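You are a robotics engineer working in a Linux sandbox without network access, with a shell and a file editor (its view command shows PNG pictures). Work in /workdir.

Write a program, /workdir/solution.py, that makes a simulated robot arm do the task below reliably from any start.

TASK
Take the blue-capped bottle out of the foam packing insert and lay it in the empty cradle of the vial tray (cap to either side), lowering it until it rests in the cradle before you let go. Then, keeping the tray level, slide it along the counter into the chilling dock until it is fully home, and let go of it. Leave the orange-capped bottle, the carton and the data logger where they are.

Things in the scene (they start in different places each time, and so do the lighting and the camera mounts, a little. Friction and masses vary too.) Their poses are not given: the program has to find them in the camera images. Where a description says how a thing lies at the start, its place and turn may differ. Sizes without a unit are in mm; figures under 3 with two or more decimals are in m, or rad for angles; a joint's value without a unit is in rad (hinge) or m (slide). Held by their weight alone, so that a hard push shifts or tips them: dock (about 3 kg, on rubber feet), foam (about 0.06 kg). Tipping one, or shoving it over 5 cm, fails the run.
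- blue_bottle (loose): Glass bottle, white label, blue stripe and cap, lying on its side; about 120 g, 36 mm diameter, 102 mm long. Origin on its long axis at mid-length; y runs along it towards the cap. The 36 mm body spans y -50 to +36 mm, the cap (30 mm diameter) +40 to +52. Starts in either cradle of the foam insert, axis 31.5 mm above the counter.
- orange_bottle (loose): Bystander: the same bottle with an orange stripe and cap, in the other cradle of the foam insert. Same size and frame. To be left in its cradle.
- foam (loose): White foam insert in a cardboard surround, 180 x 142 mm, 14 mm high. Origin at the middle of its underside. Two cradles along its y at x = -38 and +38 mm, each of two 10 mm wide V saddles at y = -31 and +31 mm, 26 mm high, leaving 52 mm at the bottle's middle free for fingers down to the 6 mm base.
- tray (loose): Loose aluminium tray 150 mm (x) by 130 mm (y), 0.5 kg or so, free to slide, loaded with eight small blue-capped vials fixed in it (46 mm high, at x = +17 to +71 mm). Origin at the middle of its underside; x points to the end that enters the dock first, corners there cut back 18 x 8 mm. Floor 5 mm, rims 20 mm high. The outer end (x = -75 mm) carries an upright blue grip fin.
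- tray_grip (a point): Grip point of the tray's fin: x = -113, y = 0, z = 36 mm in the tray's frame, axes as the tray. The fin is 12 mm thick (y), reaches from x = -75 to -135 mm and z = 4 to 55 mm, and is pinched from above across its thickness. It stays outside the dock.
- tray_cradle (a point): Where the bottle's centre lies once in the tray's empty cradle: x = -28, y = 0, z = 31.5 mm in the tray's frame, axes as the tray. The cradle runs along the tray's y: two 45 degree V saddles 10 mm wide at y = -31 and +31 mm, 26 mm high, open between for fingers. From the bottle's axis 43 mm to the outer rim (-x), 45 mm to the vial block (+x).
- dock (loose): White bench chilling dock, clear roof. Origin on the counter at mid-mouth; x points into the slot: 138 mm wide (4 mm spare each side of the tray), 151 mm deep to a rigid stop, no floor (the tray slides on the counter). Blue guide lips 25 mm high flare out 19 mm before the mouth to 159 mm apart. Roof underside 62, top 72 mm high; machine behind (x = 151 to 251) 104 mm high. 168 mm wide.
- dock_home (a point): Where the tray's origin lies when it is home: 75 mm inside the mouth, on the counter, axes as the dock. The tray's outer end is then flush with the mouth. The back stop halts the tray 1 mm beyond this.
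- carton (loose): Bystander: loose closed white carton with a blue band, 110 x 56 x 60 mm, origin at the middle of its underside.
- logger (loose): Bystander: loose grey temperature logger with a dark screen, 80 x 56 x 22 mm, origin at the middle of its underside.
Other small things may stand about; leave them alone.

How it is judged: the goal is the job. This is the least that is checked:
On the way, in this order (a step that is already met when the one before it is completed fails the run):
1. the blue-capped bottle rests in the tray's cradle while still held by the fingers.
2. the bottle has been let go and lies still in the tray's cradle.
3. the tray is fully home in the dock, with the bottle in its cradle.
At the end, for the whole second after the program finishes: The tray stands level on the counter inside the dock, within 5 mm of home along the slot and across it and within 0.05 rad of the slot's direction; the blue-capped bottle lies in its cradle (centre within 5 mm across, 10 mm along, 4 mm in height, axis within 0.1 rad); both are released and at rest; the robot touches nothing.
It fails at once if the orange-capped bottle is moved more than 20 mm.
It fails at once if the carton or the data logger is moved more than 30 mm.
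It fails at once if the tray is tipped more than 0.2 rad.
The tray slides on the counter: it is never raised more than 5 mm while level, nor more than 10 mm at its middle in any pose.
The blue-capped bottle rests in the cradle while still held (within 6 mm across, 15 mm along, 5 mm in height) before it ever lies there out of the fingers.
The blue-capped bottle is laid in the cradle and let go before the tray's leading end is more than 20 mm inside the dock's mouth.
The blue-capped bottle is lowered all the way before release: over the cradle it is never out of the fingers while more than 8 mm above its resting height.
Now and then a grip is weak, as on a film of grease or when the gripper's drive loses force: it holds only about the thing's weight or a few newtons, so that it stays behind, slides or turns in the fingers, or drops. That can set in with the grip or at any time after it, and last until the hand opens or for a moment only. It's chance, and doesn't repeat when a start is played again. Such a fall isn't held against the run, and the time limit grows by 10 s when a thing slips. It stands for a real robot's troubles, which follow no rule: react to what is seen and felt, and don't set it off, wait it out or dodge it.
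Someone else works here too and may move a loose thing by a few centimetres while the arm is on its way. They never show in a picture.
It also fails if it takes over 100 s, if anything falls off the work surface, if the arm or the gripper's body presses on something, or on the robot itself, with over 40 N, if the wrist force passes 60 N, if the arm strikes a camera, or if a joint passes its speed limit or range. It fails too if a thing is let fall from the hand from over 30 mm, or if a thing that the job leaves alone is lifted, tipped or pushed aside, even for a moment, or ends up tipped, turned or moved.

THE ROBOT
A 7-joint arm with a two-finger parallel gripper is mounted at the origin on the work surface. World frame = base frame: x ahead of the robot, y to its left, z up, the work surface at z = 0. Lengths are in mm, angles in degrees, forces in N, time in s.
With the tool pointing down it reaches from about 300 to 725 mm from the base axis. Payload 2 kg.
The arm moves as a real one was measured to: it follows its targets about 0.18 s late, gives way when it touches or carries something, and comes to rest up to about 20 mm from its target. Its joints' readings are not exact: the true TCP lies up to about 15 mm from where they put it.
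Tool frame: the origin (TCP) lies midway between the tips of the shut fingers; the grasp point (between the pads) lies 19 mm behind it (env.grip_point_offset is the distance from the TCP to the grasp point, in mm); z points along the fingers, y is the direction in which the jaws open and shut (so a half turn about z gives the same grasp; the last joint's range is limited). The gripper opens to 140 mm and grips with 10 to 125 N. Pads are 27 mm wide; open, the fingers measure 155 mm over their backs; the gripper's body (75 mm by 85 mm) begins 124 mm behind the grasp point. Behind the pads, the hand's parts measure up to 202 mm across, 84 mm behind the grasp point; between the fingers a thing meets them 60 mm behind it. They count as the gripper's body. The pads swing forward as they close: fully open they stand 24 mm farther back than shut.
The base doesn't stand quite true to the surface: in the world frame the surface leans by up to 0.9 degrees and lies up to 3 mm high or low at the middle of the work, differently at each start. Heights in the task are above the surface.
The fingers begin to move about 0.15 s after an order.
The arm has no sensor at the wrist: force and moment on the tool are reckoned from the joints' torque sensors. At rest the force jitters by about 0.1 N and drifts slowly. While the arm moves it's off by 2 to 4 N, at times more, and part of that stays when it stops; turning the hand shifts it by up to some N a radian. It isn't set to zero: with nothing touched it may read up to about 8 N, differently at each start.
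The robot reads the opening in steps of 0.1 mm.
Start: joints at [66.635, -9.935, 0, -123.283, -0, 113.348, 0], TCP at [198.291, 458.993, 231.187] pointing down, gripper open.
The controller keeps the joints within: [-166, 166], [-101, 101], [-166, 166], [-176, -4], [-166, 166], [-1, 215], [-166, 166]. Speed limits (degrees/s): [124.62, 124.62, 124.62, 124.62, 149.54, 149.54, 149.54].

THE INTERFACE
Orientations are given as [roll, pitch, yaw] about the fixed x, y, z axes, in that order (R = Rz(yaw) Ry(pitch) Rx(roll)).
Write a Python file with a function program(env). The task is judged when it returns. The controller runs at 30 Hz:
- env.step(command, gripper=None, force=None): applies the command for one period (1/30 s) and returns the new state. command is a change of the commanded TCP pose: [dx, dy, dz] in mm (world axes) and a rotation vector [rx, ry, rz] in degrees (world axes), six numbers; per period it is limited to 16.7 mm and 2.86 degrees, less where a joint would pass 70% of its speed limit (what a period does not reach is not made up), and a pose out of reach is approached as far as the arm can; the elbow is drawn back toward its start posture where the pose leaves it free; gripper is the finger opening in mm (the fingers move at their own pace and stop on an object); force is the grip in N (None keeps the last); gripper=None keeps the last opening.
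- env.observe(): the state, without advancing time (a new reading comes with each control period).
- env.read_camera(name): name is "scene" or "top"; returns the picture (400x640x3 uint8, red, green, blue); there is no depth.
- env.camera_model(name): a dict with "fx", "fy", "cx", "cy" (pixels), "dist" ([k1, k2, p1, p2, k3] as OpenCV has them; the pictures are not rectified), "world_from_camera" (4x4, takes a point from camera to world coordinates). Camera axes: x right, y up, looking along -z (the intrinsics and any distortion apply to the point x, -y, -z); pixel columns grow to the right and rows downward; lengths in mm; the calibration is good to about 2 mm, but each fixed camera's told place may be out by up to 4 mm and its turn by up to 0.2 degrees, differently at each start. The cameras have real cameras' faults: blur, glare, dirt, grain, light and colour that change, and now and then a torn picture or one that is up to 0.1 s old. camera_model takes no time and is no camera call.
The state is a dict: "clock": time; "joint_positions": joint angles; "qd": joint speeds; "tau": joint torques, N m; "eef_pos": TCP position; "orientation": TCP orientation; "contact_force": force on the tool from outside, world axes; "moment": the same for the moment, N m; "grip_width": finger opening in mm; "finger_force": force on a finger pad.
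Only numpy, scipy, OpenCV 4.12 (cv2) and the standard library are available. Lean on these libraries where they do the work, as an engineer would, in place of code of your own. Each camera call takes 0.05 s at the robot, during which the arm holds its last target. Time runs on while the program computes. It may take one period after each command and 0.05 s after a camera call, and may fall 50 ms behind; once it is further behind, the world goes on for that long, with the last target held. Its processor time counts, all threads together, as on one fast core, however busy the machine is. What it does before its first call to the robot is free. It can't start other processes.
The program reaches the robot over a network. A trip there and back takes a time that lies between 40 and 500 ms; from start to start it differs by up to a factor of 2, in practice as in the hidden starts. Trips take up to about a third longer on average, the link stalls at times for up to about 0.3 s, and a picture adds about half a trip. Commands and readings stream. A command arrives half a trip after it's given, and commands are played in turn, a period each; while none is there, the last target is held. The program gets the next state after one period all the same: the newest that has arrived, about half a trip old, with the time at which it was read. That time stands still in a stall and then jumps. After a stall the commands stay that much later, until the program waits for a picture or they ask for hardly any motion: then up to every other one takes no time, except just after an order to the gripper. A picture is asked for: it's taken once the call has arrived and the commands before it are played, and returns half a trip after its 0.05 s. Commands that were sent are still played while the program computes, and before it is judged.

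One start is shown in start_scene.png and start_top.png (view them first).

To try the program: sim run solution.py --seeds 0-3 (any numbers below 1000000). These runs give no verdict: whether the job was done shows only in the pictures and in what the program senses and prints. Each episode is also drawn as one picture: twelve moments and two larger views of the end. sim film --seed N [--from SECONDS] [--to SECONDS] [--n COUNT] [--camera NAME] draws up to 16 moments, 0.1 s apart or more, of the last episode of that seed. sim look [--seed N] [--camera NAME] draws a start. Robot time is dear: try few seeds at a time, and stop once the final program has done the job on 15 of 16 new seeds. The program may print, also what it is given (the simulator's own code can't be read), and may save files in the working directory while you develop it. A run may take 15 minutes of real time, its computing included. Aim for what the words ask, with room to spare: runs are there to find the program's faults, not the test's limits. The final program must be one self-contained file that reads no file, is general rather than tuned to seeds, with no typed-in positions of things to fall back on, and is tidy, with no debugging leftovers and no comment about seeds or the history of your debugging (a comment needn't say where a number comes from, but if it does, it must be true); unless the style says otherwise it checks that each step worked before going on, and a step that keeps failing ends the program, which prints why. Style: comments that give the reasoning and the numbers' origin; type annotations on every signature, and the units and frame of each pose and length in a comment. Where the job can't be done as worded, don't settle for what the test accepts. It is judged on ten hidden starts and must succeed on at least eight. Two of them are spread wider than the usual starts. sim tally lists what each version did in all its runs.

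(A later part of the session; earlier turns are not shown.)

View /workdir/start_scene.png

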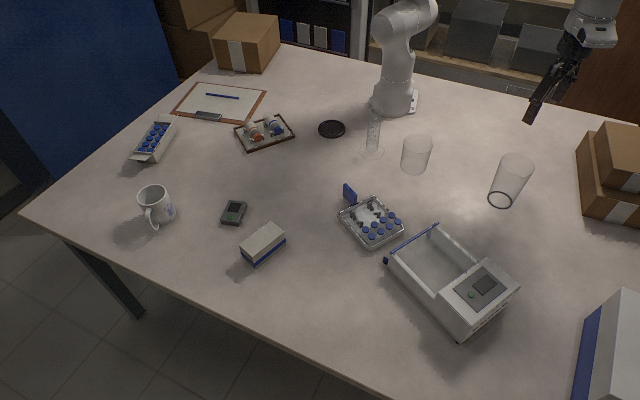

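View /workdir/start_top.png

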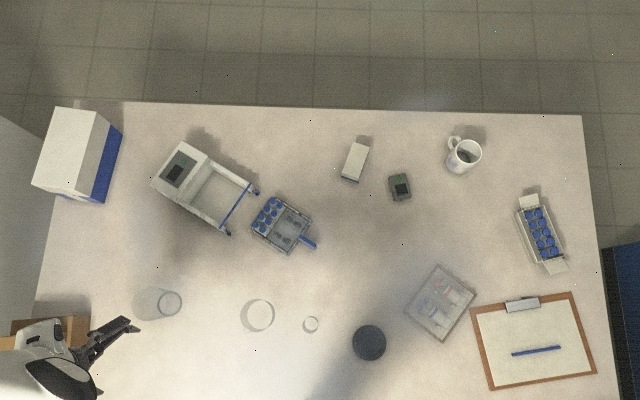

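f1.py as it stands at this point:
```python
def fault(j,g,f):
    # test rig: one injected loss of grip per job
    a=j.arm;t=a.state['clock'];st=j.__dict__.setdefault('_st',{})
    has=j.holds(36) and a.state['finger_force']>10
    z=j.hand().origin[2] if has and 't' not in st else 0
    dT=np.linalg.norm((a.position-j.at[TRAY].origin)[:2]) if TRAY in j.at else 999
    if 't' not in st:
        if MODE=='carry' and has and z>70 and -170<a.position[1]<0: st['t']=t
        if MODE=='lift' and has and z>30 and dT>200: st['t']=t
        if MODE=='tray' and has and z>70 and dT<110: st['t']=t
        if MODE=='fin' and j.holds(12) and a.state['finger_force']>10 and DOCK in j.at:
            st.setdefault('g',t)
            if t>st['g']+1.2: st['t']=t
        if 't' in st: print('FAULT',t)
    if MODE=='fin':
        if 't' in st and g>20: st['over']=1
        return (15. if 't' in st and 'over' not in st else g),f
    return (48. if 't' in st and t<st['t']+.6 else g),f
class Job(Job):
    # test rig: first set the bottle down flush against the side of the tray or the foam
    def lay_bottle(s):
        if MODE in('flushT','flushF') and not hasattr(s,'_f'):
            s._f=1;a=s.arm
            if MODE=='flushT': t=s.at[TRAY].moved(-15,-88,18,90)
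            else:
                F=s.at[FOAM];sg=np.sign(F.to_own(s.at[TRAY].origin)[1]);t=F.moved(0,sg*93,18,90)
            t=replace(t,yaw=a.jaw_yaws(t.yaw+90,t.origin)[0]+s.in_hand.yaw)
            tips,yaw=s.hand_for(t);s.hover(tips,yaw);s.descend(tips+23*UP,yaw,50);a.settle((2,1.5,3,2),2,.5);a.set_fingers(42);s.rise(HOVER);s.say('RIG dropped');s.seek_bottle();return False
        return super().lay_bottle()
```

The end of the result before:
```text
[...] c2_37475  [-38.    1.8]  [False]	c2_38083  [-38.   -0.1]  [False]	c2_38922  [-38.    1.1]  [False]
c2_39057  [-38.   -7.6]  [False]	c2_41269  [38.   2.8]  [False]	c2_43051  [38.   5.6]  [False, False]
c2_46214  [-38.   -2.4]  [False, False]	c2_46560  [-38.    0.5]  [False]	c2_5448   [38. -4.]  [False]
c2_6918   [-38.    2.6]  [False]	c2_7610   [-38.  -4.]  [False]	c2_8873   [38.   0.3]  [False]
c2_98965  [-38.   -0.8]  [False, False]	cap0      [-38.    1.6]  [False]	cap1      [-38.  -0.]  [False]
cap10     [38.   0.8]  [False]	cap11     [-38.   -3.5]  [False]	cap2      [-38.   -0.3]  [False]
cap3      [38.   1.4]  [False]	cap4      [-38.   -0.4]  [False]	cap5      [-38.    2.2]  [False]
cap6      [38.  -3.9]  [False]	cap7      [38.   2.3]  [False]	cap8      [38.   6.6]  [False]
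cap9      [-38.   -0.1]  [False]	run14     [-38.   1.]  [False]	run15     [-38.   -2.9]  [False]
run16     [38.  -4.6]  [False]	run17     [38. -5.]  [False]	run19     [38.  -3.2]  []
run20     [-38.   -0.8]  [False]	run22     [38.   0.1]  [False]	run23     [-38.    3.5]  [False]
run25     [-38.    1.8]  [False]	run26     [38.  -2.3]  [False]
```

```bash
cd /workdir && export OMP_NUM_THREADS=1; python3 - <<'E'
s=open('f1.py').read()
s=s.replace("MODE in('flushT','flushF')","MODE in('flushT','flushF','askew')").replace("            else:\n","            elif MODE=='askew': t=s.at[TRAY].moved(-30,8,42,50)\n            else:\n")
open('f1.py','w').write(s)
E
for m in askew:109; do (cat solution.py tail.py f1.py; echo "MODE='${m%:*}'") > devf.py; sim run devf.py --seeds ${m#*:} ; done
```

```text
seed 109: ran (81.97 s, 4.76 s of it while the program computed)
  peaks (forces smoothed over 0.04 s; joint_speed as a share of its limit): {'wrist_N': 10.51, 'joint_speed': 0.56}
  printed:
      1.4 s  tray at [504. 274.] mm, 52.6 degrees
      1.4 s  dock at [563. 385.] mm, 53.5 degrees
      1.4 s  foam at [ 473. -305.] mm, 174.4 degrees
      1.4 s  blue-capped bottle at [ 511. -313.] mm, 354.4 degrees
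      6.5      hand True [490. 250. 124.] [-4.6 10.3  3.3]
               track tray [0. 0.] 0.0 0.85
      9.8      descend True wander [7.6 3.8]
     16.1      hand True [ 478. -129.   21.] [ 0.4 -0.  -0. ]
     18.1 s  the fingertips are [-7.2  8.  -6.3] mm from their reading
     20.3      hand True [ 507. -313.   87.] [-0.3  0.5  0. ]
               track foam [0. 0.] -0.0 0.95
     22.8      descend True wander [0.3 0.2]
     24.2      gripped err [-0.6 -1.2  0.8] [-0.5 -0.3 -0.1] 34.1 39
               cap [ 2.6 -0.1  2.6]
     26.1 s  bottle lifted
     30.4      descend True wander [5.9 1.1]
     33.2 s  RIG dropped
               track foam [0. 0.] 0.0 0.97
               track tray [0.4 0.1] -0.2 0.81
     37.8 s  the bottle is at [484. 254.  44.] mm
     42.5      hand False [486. 252.  82.] [0. 0. 0.]
               track tray [0.1 1.7] -1.9 0.87
               track tray [ 0.  -0.3] 0.2 0.88
     47.0      descend True wander [5.7 0.7]
     49.7      gripped err [-2.   0.9  0.1] [ 0.1  0.2 -0.2] 33.8 42
               cap [4.9 6.7 0.7]
     51.5 s  bottle lifted
               track tray [ 1.  -1.1] 1.2 0.89
     56.2      descend True wander [3.1 0.7]
               cap [0.8 0.  0.8]
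     60.4 s  bottle down: hand 2.5 mm high, cap 0.0 mm along and 0.8 mm aside
     64.3      hand True [436. 193.  91.] [0. 0. 0.]
               track tray [-0.  -0.5] 0.1 0.88
               track dock [ 0.4 -0.4] 0.0 0.89
     64.3 s  the bottle lies [-0.   0.2  0. ] mm from the cradle's middle
     66.5      descend True wander [5.3 2.2]
     68.7      gripped err [-0.1 -0.9 -0.6] [-0.1  0.  -0.1] 10.8 39
               track tray [ 2.5 -4.5] -1.3 0.92
               track dock [-0.1  0.3] 0.0 0.9
     70.8 s  lined up: -107.7, -9.2 mm, -2.0 degrees in the dock's frame
               track tray [1.  1.8] -0.4 0.94
               track dock [0. 0.] 0.0 0.9
     72.3 s  lined up: -104.7, -0.4 mm, -0.4 degrees in the dock's frame
     80.4      hand True [540. 356.  92.] [ 0.5 -0.2 -0.1]
               track tray [-0.2  0.1] -0.5 0.89
               track dock [ 0.1 -0.2] 0.1 0.89
     80.4 s  let go: the tray is -0.6 mm along, 0.7 mm across and -1.1 degrees from home
    DONE
    saved 27
seed 109 drawn, picture: /workdir/pics/film_83_109.png
1 run
```

```bash
cd /workdir && sed -n 1,52p solution.py; sed -n '/^class Job/,$p' solution.py
```

```text
"""Lay the blue-capped bottle in the vial tray and slide the tray into the chilling dock.

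Things are found by drawing a model of their coloured parts and matching it to the pictures.
The arm hides its work from the top camera, so that camera only helps to find things; they are
measured with the scene camera. The hand is measured with the same camera, and two light touches,
on the tray's floor and on the counter beside the foam, supply the depth which one camera lacks.
So the errors of the camera mount, of the counter's lean and of the joint readings largely cancel.

Units: mm, degrees, N, s. Frames:
  counter frame: the world as the scene camera sees it, taking the counter to be z = 0.
  arm frame:     the world as the joint readings give it. HandEye converts between the two.
  own frame:     a thing's frame as the task describes it; for the hand, the tool frame.
"""
from __future__ import annotations

from collections import deque
from copy import copy
from dataclasses import dataclass, replace
from itertools import islice, product
from typing import Any, Callable, Iterable, Iterator, Sequence

import cv2
import numpy as np
from numpy.typing import ArrayLike
from scipy.optimize import least_squares
from scipy.spatial.transform import Rotation

Array = np.ndarray
Span = tuple[float, float]  # two bounds along one axis, mm

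UP = np.array([0.0, 0.0, 1.0])
RATE = 30  # control periods per second

# Places from the task's description, mm, each in its thing's own frame.
TRAY_FLOOR = (-28.0, 0.0, 5.0)  # between the saddles
TRAY_GRIP = (-113.0, 0.0, 36.0)
HOME_X = 75.0  # the tray's origin when home, along the dock's x
BOTTLE_RADIUS = 18.0  # mm
FIN_THICKNESS = 12.0  # mm

REACH = (300.0, 725.0)  # mm from the base axis, tool pointing down
HOVER = 90.0  # fingertip height, mm, counter frame: clears the carton (60) and the roof (72)
WIDE_OPENING = 66.0  # mm: 15 spare each side of the bottle, 17 from a finger's back to its neighbour
NARROW_OPENING = 54.0  # mm: 9 spare each side of the bottle, 8 from a finger's back to the tray's rim
FIN_OPENING = 44.0  # mm: 16 spare each side of the fin
GRIP = 40.0  # N
TRIES = 4  # per step
GOOD_MATCH = 0.6  # correlation of model and picture; things in plain view give about 0.8 or more
BOTTLE_MATCH = 0.7  # stricter, since the bottle's two small blue patches are more easily matched by chance
FAINT_MATCH = 0.4  # enough, as through dirt on the lens, to confirm that a thing is still where it was


class Job:
    """The steps of the task. Poses and points are in the counter frame, in mm and degrees."""

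    def __init__(self, env: Any) -> None:
        self.env = env
        self.arm = Arm(env)
        self.cameras = {name: Camera(env.camera_model(name)) for name in ("scene", "top")}
        self.hand_eye = HandEye(self.cameras["scene"])
        self.parking = (self.arm.goal, self.arm.yaw)  # arm frame; both cameras see past the arm here
        self.at: dict[Model, Pose] = {}  # where each thing was last known to be
        self.in_hand = Pose(np.zeros(3), 0.0)  # the held thing, in a level frame at the TCP with the hand's yaw
        self.first_views: list[Picture] = []  # against these a dropped bottle shows as new
        self.first_bottle = Pose(np.zeros(3), 0.0)  # where the bottle lies in them
        self.spot_views: list[Picture] = []  # for choosing where to touch the counter
        self.untouched = True  # the hand has not been at the bottle since both cameras placed it
        self.barred: list[Array] = []  # fingertip places at the bottle that could not be reached
        self.slip_limit = 6.0  # mm that the lifted bottle's cap may be off; a firm grip shows up to about 4

    def run(self) -> None:
        self.arm.opening = 0.0  # shut, for the two touches
        self.arm.tick()
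        retry(self.find_things, "the tray, the dock, the foam and the bottle cannot all be seen")
        retry(self.touch_tray, "the tray's floor is not met where it should be")
        retry(self.touch_counter, "the counter is not met where it should be")
        retry(lambda: self.pick_bottle() and self.lay_bottle() and self.check_bottle(),
              "the bottle could not be brought into the tray's cradle", TRIES + 2)
        retry(self.dock_tray, "the tray will not go home")

    def say(self, text: str) -> None:
        print(f"{self.arm.state['clock']:5.1f} s  {text}")

    # ---- what is known

    def hand(self) -> Pose:
        """The tool frame."""
        arm = self.arm
        return Pose(arm.position + self.hand_eye.offset(arm.joints), arm.yaw - arm.error[5], 180.0)

    def to_arm(self, point: Array) -> Array:
        """The reading (mm, arm frame) that puts the fingertips at a point."""
        return point - self.hand_eye.offset(self.arm.joints_at(point))

    def holds(self, thickness: float) -> bool:
        """Whether the fingers are shut on a thing that thick (mm), and on nothing else with it."""
        return -5 < self.arm.width - thickness < 0.6  # the pads give by up to 2 mm; a rim would add 3

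    def grips(self, thickness: float) -> bool:
        """As holds, and with most of the force that was ordered."""
        return self.holds(thickness) and self.arm.state["finger_force"] > 0.7 * GRIP

    def note_grip(self, thing: Pose) -> None:
        """Remember how a thing at this pose lies in the hand."""
        hand = self.hand().level
        self.in_hand = Pose(hand.to_own(thing.origin), wrap(thing.yaw - hand.yaw), thing.roll)

    def note_fresh_grip(self, thing: Pose) -> None:
        """As note_grip, for a thing seen before the jaws shut, centring it and turning it square."""
        self.note_grip(thing)
        self.in_hand = Pose(self.in_hand.origin * [1, 0, 1], 90.0 * round(self.in_hand.yaw / 90), thing.roll)

    def held(self) -> Pose:
        """Where the held thing is unless it has slipped."""
        return self.hand().level.moved(*self.in_hand.origin, self.in_hand.yaw, self.in_hand.roll)

    def hand_for(self, target: Pose) -> tuple[Array, float]:
        """The fingertips' place and the yaw that bring the held thing to a pose."""
        yaw = self.arm.yaw + wrap(target.yaw - self.in_hand.yaw - self.arm.yaw)
        return Pose(target.origin, yaw).to_counter(-self.in_hand.origin), yaw

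    def cradles(self, model: Model) -> list[Pose]:
        """The poses of a bottle seated in each of a thing's cradles."""
        return [self.at[model].moved(*place) for place in CRADLES[model]]

    def cradle_under(self, bottle: Pose, *models: Model) -> Pose | None:
        """The cradle of one of the things in which the bottle lies, give or take 15 mm."""
        return next((cradle for model in models for cradle in self.cradles(model)
                     if np.linalg.norm(cradle.origin - bottle.origin) < 15), None)

    def tray_in_dock(self) -> tuple[float, float, float]:
        """The tray's x and y (mm) and yaw (degrees) in the dock's frame."""
        x, y, _ = self.at[DOCK].to_own(self.at[TRAY].origin)
        return x, y, wrap(self.at[TRAY].yaw - self.at[DOCK].yaw)

    def hand_outline(self) -> list[Solid]:
        """What the hand hides, with 2 mm to spare about the fingers."""
        return placed(fingers(self.arm.width, 2.0) + linkage(self.arm.width), self.hand())

    def dock_outline(self) -> list[Solid]:
        """The dock's blue parts, its machine and the wall on the scene camera's side."""
        side = np.sign(self.at[DOCK].to_own(self.cameras["scene"].position)[1])
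        walls = [box((151, 251), (-84, 84), (0, 104)), box((0, 151), (side * 69, side * 84), (0, 68))]
        return placed([s for s in DOCK.solids if s.shade] + walls, self.at[DOCK])

    def tray_outline(self) -> list[Solid]:
        """The tray's blue parts."""
        return placed([s for s in TRAY.solids if s.shade], self.at[TRAY])

    def clutter(self, model: Model, pose: Pose) -> list[Solid]:
        """The parts of other things that hide a thing at a pose, or share its colour."""
        if model is DOCK:
            return self.tray_outline() + placed(BOTTLE_OUTLINE, self.cradles(TRAY)[0])
        bottles = [s for place in CRADLES[model] for s in placed(BOTTLE_OUTLINE, pose.moved(*place))]
        return bottles + self.dock_outline() if model is TRAY and DOCK in self.at else bottles

    # ---- looking

    def look(self, name: str = "scene", frames: int = 1) -> Picture:
        """A picture; the median of three frames has less grain and is rid of a torn one."""
        rgb = np.median([self.env.read_camera(name) for _ in range(frames)], 0).astype(np.uint8)
        self.arm.state = self.env.observe()
        return Picture(self.cameras[name], rgb)

    def find_things(self) -> bool:
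        """Search both views for the tray, the dock, the foam and the bottle; False if one is missing."""
        views = self.first_views = self.spot_views = [self.look("scene", 3), self.look("top")]
        trays = self.confirmed(TRAY, search_everywhere(views, TRAY, np.arange(0, 360, 4)))
        if not trays:
            return False
        tray = self.at[TRAY] = trays[0]
        # The dock's bar looks alike from both sides, and like any blue edge. But the tray's leading
        # end points into the slot, so the counter just ahead of it is tried first.
        yaws = tray.yaw + np.arange(-88, 89, 4)
        ahead = next(search(views, DOCK, tray.to_counter([150, 0, 0]), (120, 120), yaws))
        docks = self.confirmed(DOCK, [ahead, *search_everywhere(views, DOCK, yaws)])
        # The foam is the same after half a turn. The bottle in it tells it from other brown frames.
        for foam in self.confirmed(FOAM, search_everywhere(views, FOAM, np.arange(0, 180, 4))):
            bottle = seated_bottle(views, FOAM, foam)
            if docks and bottle:
                self.at.update({DOCK: docks[0], FOAM: foam, BOTTLE: bottle})
                self.first_bottle = bottle
                for model, pose in self.at.items():
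                    self.say(f"{model.name} at {pose.origin[:2].round()} mm, {pose.yaw:.1f} degrees")
                return True
        return False

    def confirmed(self, model: Model, roughs: Sequence[Pose]) -> list[Pose]:
        """Those rough poses that the full model confirms in the first view, measured, the likeliest first."""
        found = [refine(self.first_views[0], model, rough, self.clutter(model, rough)) for rough in roughs]
        # A look-alike can match almost as well as the thing, so the order of the search counts too.
        order = np.argsort([0.04 * rank - match for rank, (_, match) in enumerate(found)])
        return [found[k][0] for k in order if found[k][1] > GOOD_MATCH]

    def remeasure(self, picture: Picture, model: Model, hidden: Sequence[Solid] = ()) -> None:
        """Update where a thing stands, taking further pictures if the given one does not show it well."""
        hidden = [*hidden, *self.hand_outline()]
        last = replace(self.at[model], origin=self.at[model].origin * [1, 1, 0])
        for _ in range(TRIES):
            pose, match = track(picture, model, last, hidden + self.clutter(model, last))
            if np.linalg.norm(pose.origin - last.origin) > 5:  # what lies in it has moved with it
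                pose, match = refine(picture, model, pose, hidden + self.clutter(model, pose))
            if match > (FAINT_MATCH if np.linalg.norm(pose.origin - last.origin) < 3 else GOOD_MATCH):
                self.at[model] = pose
                return
            picture = self.look(frames=3)
        raise Failed(f"the {model.name} is lost from sight")

    def measure_hand(self, picture: Picture, spread: int) -> bool:
        """Find the fingertips, trying starts up to spread (mm) from where they should be; tell HandEye."""
        hand, width = self.hand(), self.arm.width
        across = picture.camera.across(hand.origin)

        def fitted(start: Array) -> tuple[Array, float]:
            def tool(p: Array) -> Pose:
                return replace(hand, origin=hand.origin + (start + p) @ across)

            shift, match = fit([picture], "dark", lambda p: placed(fingers(width), tool(p)), 2,
                               placed(linkage(width), tool(np.zeros(2))))
            return start + shift, match

        starts = product(range(-spread, spread + 1, 10), repeat=2)
        shift, _ = max((fitted(np.array(start, float)) for start in starts), key=lambda found: found[1])
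        shift, match = fitted(shift)  # once more, with the linkage masked where it really is
        # A wide search needs a clearer match than one that only confirms what is known.
        if match < (0.8 if spread else 0.7) or np.linalg.norm(shift) > 2 * spread + 8:
            return False
        offset = hand.origin + shift @ across - self.arm.position
        for direction in across:
            # 0.5 mm against the bare counter; clutter behind the fingers lowers the match and blurs it.
            self.hand_eye.add(self.arm.joints, direction, offset @ direction, 0.4 + 5 * (1 - match))
        return True

    def sight_hand(self, spread: int) -> Picture:
        """Measure the fingertips as measure_hand does, insisting; returns the picture."""
        for tried in range(TRIES):
            picture = self.look(frames=3 if tried else 1)
            if self.measure_hand(picture, 10 if tried else spread):
                return picture
            self.arm.line(self.arm.goal + 20 * UP, 60)  # for a different background
            self.arm.rest()
        raise Failed("the fingertips cannot be seen")

    def sight_bottle(self, picture: Picture) -> Pose | None:
        """The bottle, if it lies in a cradle of the thing it was last seen on, or where it was."""
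        hidden = self.hand_outline()
        for model in CRADLES:
            last, before = self.at[BOTTLE], self.at[model]
            if np.linalg.norm(before.origin - last.origin) < 100:
                cradled = self.cradle_under(last, model)
                self.remeasure(picture, model)
                if cradled:  # it goes wherever its cradle is moved
                    self.at[BOTTLE] = self.at[model].moved(*before.to_own(last.origin), yaw=last.yaw - before.yaw)
                seated = seated_bottle([picture], model, self.at[model], hidden)
                if seated:
                    return seated
        last = self.at[BOTTLE]
        pose, match = refine(picture, BOTTLE, last, hidden)
        if np.linalg.norm(pose.origin - last.origin) > 8:
            return None
        return pose if match > BOTTLE_MATCH else last if match > FAINT_MATCH and self.untouched else None

    def seek_bottle(self) -> None:
        """Move the arm aside and search both views for the bottle, wherever it has come to lie."""
        self.rise(HOVER)
        self.arm.swing(np.r_[self.arm.goal[:2], self.parking[0][2]], self.arm.yaw)
        self.arm.swing(self.parking[0], self.arm.jaw_yaws(self.arm.yaw, self.parking[0])[0])
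        self.arm.rest()
        retry(self.find_loose_bottle, "the bottle cannot be found again")
< truncated lines 270-354 >
....0  # mm: the readings' error, the counter's lean and the camera's error together
        met = self.descend(floor + doubt * UP, self.arm.yaw, 100) and self.touch(floor, doubt)
        self.rise(HOVER)
        return met

    def touch_counter(self) -> bool:
        """Measure the hand in all three directions on the bare counter beside the foam."""
        bottle = self.at[BOTTLE]
        spot = bare_spot(self.spot_views, bottle.origin + 100 * unit(self.at[TRAY].origin - bottle.origin))
        self.arm.swing(self.to_arm(spot + HOVER * UP), self.arm.jaw_yaws(bottle.yaw + 90, bottle.origin)[0])
        doubt = 15.0  # mm: a lean of 0.9 degrees and the readings' drift, over the way from the tray
        met = self.arm.line(self.to_arm(spot + (doubt + 3) * UP), 80, guard=10)
        if met:
            self.arm.rest()
            self.sight_hand(0)
            met = self.touch(spot, doubt)
        self.rise(HOVER, 130)
        if met:
            self.say(f"the fingertips are {self.hand_eye.offset(self.arm.joints).round(1)} mm from their reading")
        else:
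            self.spot_views = [self.look()]
        return met

    # ---- the bottle

    def pick_bottle(self) -> bool:
        """Grip the bottle about its middle and lift it; False if it is not firmly in the hand."""
        arm = self.arm
        arm.opening = opening = WIDE_OPENING if self.cradle_under(self.at[BOTTLE], FOAM) else NARROW_OPENING
        self.hover(self.at[BOTTLE].origin, arm.jaw_yaws(self.at[BOTTLE].yaw + 90, self.at[BOTTLE].origin)[0])
        arm.set_fingers(opening)
        picture = self.look()
        self.measure_hand(picture, 0)
        bottle = self.sight_bottle(picture) or self.sight_bottle(self.look(frames=3))
        if bottle is None:
            self.say("the bottle is not where it was")
            self.seek_bottle()
            return False
        self.at[BOTTLE], self.untouched = bottle, False
        if not self.straddle(bottle):
            self.say("the fingers met something on the way down to the bottle")
            self.rise(HOVER)
            return False
        arm.set_fingers(0.0)
        self.note_fresh_grip(bottle)
        if self.grips(2 * BOTTLE_RADIUS) and self.lift_bottle():
            return True
        self.say("no firm grip on the bottle: letting go")
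        self.let_go(opening)
        return False

    def straddle(self, bottle: Pose) -> bool:
        """From above the bottle, bring the open fingers down on both sides of it; False if they are blocked."""
        arm = self.arm
        # Tips 17.5 mm below the axis put it near the pads' middle and stay 8 mm above the foam's base.
        middle = Pose(np.r_[bottle.origin[:2], max(bottle.origin[2] - 17.5, 4.0)], bottle.yaw)
        yaw = arm.jaw_yaws(bottle.yaw + 90, bottle.origin, 6)[0]
        cradle = self.cradle_under(bottle, FOAM, TRAY)
        if cradle:  # keep halfway to the cradle's middle, to clear the saddles
            shift = (0.0, middle.to_own(cradle.origin)[1] / 2, 0.0)
        else:  # more than 8 mm along, and the fingers would not fit between the tray's saddles
            shift = min(product(range(-6, 7, 2), range(-8, 9, 4), (0, 7)), key=lambda s: self.crowding(middle, s))
            if self.crowding(middle, shift) > 0.9 and bottle.origin[2] < BOTTLE_RADIUS + 2:
                # It has rolled against a rim. Rake it away with the tips 5 mm above that, by the
                # 9 mm spare, the finger's 8 mm and 7 mm of room behind the finger.
                shift = min(((side * 24, 0, 0) for side in (-1, 1)),
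                            key=lambda s: self.crowding(middle.moved(*s), (0, 0, 0)))
                if not (self.descend(np.r_[bottle.origin[:2], 25.0], yaw, 45)
                        and arm.line(self.to_arm(np.r_[middle.to_counter(shift)[:2], 25.0]), 15, guard=8)):
                    return False
        tips = middle.to_counter(shift)
        if self.descend(tips, yaw, 45):
            # The jaws shove the foam by what error is left across them, and the wrist goes on
            # creeping for half a second or more after a descent.
            arm.settle((3.0, 1.5, 3.0, 2.0), 3.0, hold=0.6)
        else:
            self.barred.append(tips)
        return self.hand().origin[2] < bottle.origin[2] - 5

    def crowding(self, middle: Pose, shift: Sequence[float]) -> float:
        """How tight a grip of a loose bottle is, shifted (mm, own frame) from the usual one; 1 is touching."""
        aside, along, up = shift
        back = NARROW_OPENING / 2 + 8  # of a finger
        xs = np.linspace([aside - back, aside + back], [-BOTTLE_RADIUS, BOTTLE_RADIUS], 6).ravel()
        swept = middle.to_counter(list(product(xs, along + np.array([-13.5, 0, 13.5]), [up])))
        gaps = [NARROW_OPENING / 2 - BOTTLE_RADIUS - abs(aside)]
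        gaps += [np.linalg.norm(middle.to_counter(shift) - tips) for tips in self.barred]
        for model, boxes in OBSTACLES.items():
            own = self.at[model].to_own(swept)
            gaps += [np.maximum([x[0], y[0], -np.inf] - own, own - [x[1], y[1], height]).max(1).min()
                     for x, y, height in boxes]
        # The hand is placed to about 3 mm. Other things being equal, grip the middle, and deep.
        return np.exp(-np.array(gaps) / 3).sum() + 0.004 * abs(along) + 0.03 * up

    def lift_bottle(self) -> bool:
        """Lift the gripped bottle and see whether it came along; if it is slipping, put it back."""
        arm, gripped_at = self.arm, self.arm.goal
        self.rise(HOVER, 75)
        arm.rest()
        if self.grips(2 * BOTTLE_RADIUS):
            shift = cap_shift(self.look(), self.held(), self.hand_outline() + self.tray_outline())
            off = 0.0 if shift is None else shift[0]  # the cap goes unseen if it is behind the hand
            if off < self.slip_limit and self.grips(2 * BOTTLE_RADIUS):
                self.say("bottle lifted")
                return True
            self.say(f"the bottle is slipping: its cap is {off:.1f} mm from where it should be")
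            self.slip_limit = 12.0  # if a fresh grip shows the same, the view is at fault
        if arm.width > 5 and arm.line(gripped_at + 20 * UP, 70, guard=8):
            arm.feel(-UP, 35, 20, 4)
        return False

    def lay_bottle(self) -> bool:
        """Carry the bottle to the tray, seat it and let go; False if it drops first."""
        arm, cradle = self.arm, self.cradles(TRAY)[0]
        # With the cap towards the scene camera, the hand does not hide how the bottle is seated.
        to_camera = bearing(self.cameras["scene"].position - cradle.origin)
        self.hover(cradle.origin, min(arm.jaw_yaws(cradle.yaw + 90, cradle.origin),
                                      key=lambda yaw: abs(wrap(yaw + self.in_hand.yaw + 90 - to_camera))))
        retry(lambda: not self.holds(2 * BOTTLE_RADIUS) or self.seat_bottle(), "the bottle will not seat in the tray")
        if self.holds(2 * BOTTLE_RADIUS):
            self.let_go(NARROW_OPENING)
            return True
        self.say("the bottle has dropped")
        self.seek_bottle()
        return False

    def seat_bottle(self) -> bool:
        """From above the cradle, lower the bottle until it rests there; if it does not, lift it again."""
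        arm = self.arm
        self.remeasure(self.look(), TRAY, placed(BOTTLE_OUTLINE, self.held()))
        cradle = self.cradles(TRAY)[0]
        seat = replace(cradle, yaw=arm.jaw_yaws(cradle.yaw + 90, cradle.origin, 6)[0] + self.in_hand.yaw)
        tips, yaw = self.hand_for(seat)
        # Stop 8 mm short, then feel the rest without trimming, so that the V saddles centre the bottle.
        if self.descend(tips + 8 * UP, yaw, 50):
            arm.settle((2.0, 2.5, np.inf, 2.0), 1.5)
            self.press_down(4)
        if self.hand().origin[2] > tips[2] + 3 and self.holds(2 * BOTTLE_RADIUS):
            # It has slid or tilted in the fingers. Pressed in a light grip, it comes level.
            arm.opening = 2 * BOTTLE_RADIUS - 0.4
            arm.wait(0.6, trim=False)
            self.press_down(3)
        shift = cap_shift(self.look(), seat, self.hand_outline())
        if not self.holds(2 * BOTTLE_RADIUS):
            return True  # it has gone, and lay_bottle deals with that
        height = self.hand().origin[2] - tips[2]
        _, along, aside = shift or (0.0, 0.0, height)
        self.say(f"bottle down: hand {height:.1f} mm high, cap {along:.1f} mm along and {aside:.1f} mm aside")
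        # The hand ends high or low at a seated bottle that has slid along the pads; then the cap tells.
        down = abs(height) < 3 or aside < 3
        if down and abs(along) < 6.5:
            self.at[BOTTLE] = seat
            return True
        arm.ease(-UP)
        arm.set_fingers(0.0)
        if down:
            self.note_fresh_grip(seat.moved(0, along))
        self.rise(self.hand().origin[2] + 25 if down else HOVER, 75)
        arm.rest()
        return False

    def press_down(self, threshold: float) -> None:
        """Lower the bottle until the force has risen by threshold (N), and keep it lightly pressed."""
        self.arm.feel(-UP, 40, 14, threshold, trim=False)
        self.arm.ease(-UP, 6)
        self.arm.wait(0.3, trim=False)

    def check_bottle(self) -> bool:
        """Go on to the fin, and see from there that the bottle lies in the cradle."""
        picture = self.hover_at_fin()
        bottle = seated_bottle([picture], TRAY, self.at[TRAY], self.hand_outline())
        if bottle is None:
            self.seek_bottle()
        else:
            self.at[BOTTLE] = bottle
        off = self.cradles(TRAY)[0].to_own(self.at[BOTTLE].origin)
        self.say(f"the bottle lies {off.round(1)} mm from the cradle's middle")
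        seated = bool(np.all(np.abs(off) < (4, 8, 4)))
        if seated and bottle is None:
            self.hover_at_fin()
        return seated

    # ---- the tray

    def hover_at_fin(self) -> Picture:
        """Bring the open fingers above the fin, and measure the hand, the tray and the dock."""
        self.arm.opening = FIN_OPENING
        grip = self.at[TRAY].to_counter(TRAY_GRIP)
        # Of the two yaws, the one that leaves joint 7 most room for turning the tray.
        self.hover(grip, min(self.arm.jaw_yaws(self.at[TRAY].yaw, grip), key=lambda yaw: abs(yaw - bearing(grip))))
        picture = self.look()
        self.measure_hand(picture, 0)
        self.remeasure(picture, TRAY)
        self.remeasure(picture, DOCK)
        return picture

    def slide_tray(self, x: float, y: float, yaw: float, speed: float) -> bool:
        """Slide the gripped tray to a pose in the dock's frame at speed (mm/s); False if it is blocked."""
        tips, hand_yaw = self.hand_for(self.at[DOCK].moved(x, y, yaw=yaw))
        # The tray's friction is about 3 N; the dock's feet hold several times that.
        free = self.arm.line(self.to_arm(tips), speed, hand_yaw, guard=13)
        self.at[TRAY] = self.held()
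        return free

    def line_up_tray(self) -> bool:
        """Bring the gripped tray onto the slot's axis; False if it slips in the fingers or is blocked."""
        for tried in range(TRIES):
            x, y, yaw = self.tray_in_dock()
            # Once well inside, the walls keep it in line. Outside, its cut corners and the lips
            # allow 18 mm each way, and push_home still takes out the error that was measured.
            if x > -45 or (tried and abs(y) < 7 and abs(y + 75 * np.radians(yaw)) < 9 and abs(yaw) < 3.5):
                return True
            # Turn it where its corners clear the lips, which stand out 19 mm, by 6 to 10 mm: no
            # farther back, since other things may stand close behind it.
            clear = -75 - 19 - 6 - 57 * abs(np.sin(np.radians(yaw)))
            if x > clear + 4 and not self.slide_tray(clear, y, yaw, 40):
                return False
            if not self.slide_tray(np.clip(x, clear - 4, clear), 0, 0, 40):
                return False
            self.arm.settle((5.0, 2.5, np.inf, 2.0), 0.8)
            self.at[TRAY] = expected = self.held()
            picture = self.look()
            self.remeasure(picture, TRAY)
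            self.remeasure(picture, DOCK)
            self.say("lined up: {:.1f}, {:.1f} mm, {:.1f} degrees in the dock's frame".format(*self.tray_in_dock()))
            slid = np.linalg.norm((self.at[TRAY].to_counter(TRAY_GRIP) - expected.to_counter(TRAY_GRIP))[:2])
            if slid > 7 or abs(wrap(self.at[TRAY].yaw - expected.yaw)) > 4:
                return False
            self.note_grip(self.at[TRAY])
        return False

    def push_home(self) -> None:
        """Slide the lined-up tray in, creeping the last of the way until the back stop is felt."""
        way = self.at[DOCK].axes[:, 0]
        if self.tray_in_dock()[0] < -95:  # take out what error is left before it reaches the mouth
            tips, yaw = self.hand_for(self.at[DOCK].moved(self.tray_in_dock()[0] + 8, 0))
            self.arm.line(self.to_arm(tips), 40, yaw)
        if self.tray_in_dock()[0] > HOME_X - 8 or self.slide_tray(HOME_X - 4, 0, 0, 55):
            self.arm.feel(way, 28, 12, 5)
        self.arm.ease(way, 5)
        self.arm.wait(0.2, trim=False)
        self.at[TRAY] = self.held()

    def dock_tray(self) -> bool:
        """From above the fin: grip it, slide the tray in, let go and look; True if it is home."""
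        arm = self.arm
        tips = self.at[TRAY].to_counter(TRAY_GRIP) - UP * self.env.grip_point_offset
        if self.descend(tips, arm.jaw_yaws(self.at[TRAY].yaw, tips, 6)[0], 70):
            arm.settle((4.0, 3.0, 4.0, 2.0), 1.5, hold=0.3)
            arm.set_fingers(0.0)
            self.note_fresh_grip(self.at[TRAY].moved(*TRAY_GRIP[:2]))
            self.in_hand = self.in_hand.moved(-TRAY_GRIP[0], 0)
            self.at[TRAY] = self.held()
            # Lean on the tray with a few newtons instead of holding a height, so that it follows
            # the counter and is never lifted.
            arm.trimmed[2] = 0.0
            arm.ease(-UP, 5)
            if self.grips(FIN_THICKNESS) and self.line_up_tray():
                self.push_home()
            else:
                self.say("the tray does not follow the hand: gripping it afresh")
        self.let_go(FIN_OPENING)
        picture = self.hover_at_fin()
        x, y, yaw = self.tray_in_dock()
        self.say(f"let go: the tray is {x - HOME_X:.1f} mm along, {y:.1f} mm across and {yaw:.1f} degrees from home")
        # The walls hold it to 4 mm across, better than the picture tells.
        home = x > HOME_X - 3 and abs(y) < 7 and abs(yaw) < 2.5
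        if home and not seated_bottle([picture], TRAY, self.at[TRAY], self.hand_outline() + self.dock_outline()):
            self.say("the bottle cannot be made out under the dock's roof")
        return home


def program(env: Any) -> None:
    try:
        Job(env).run()
        print("done")
    except Failed as reason:
        print(f"stopped: {reason}")
```

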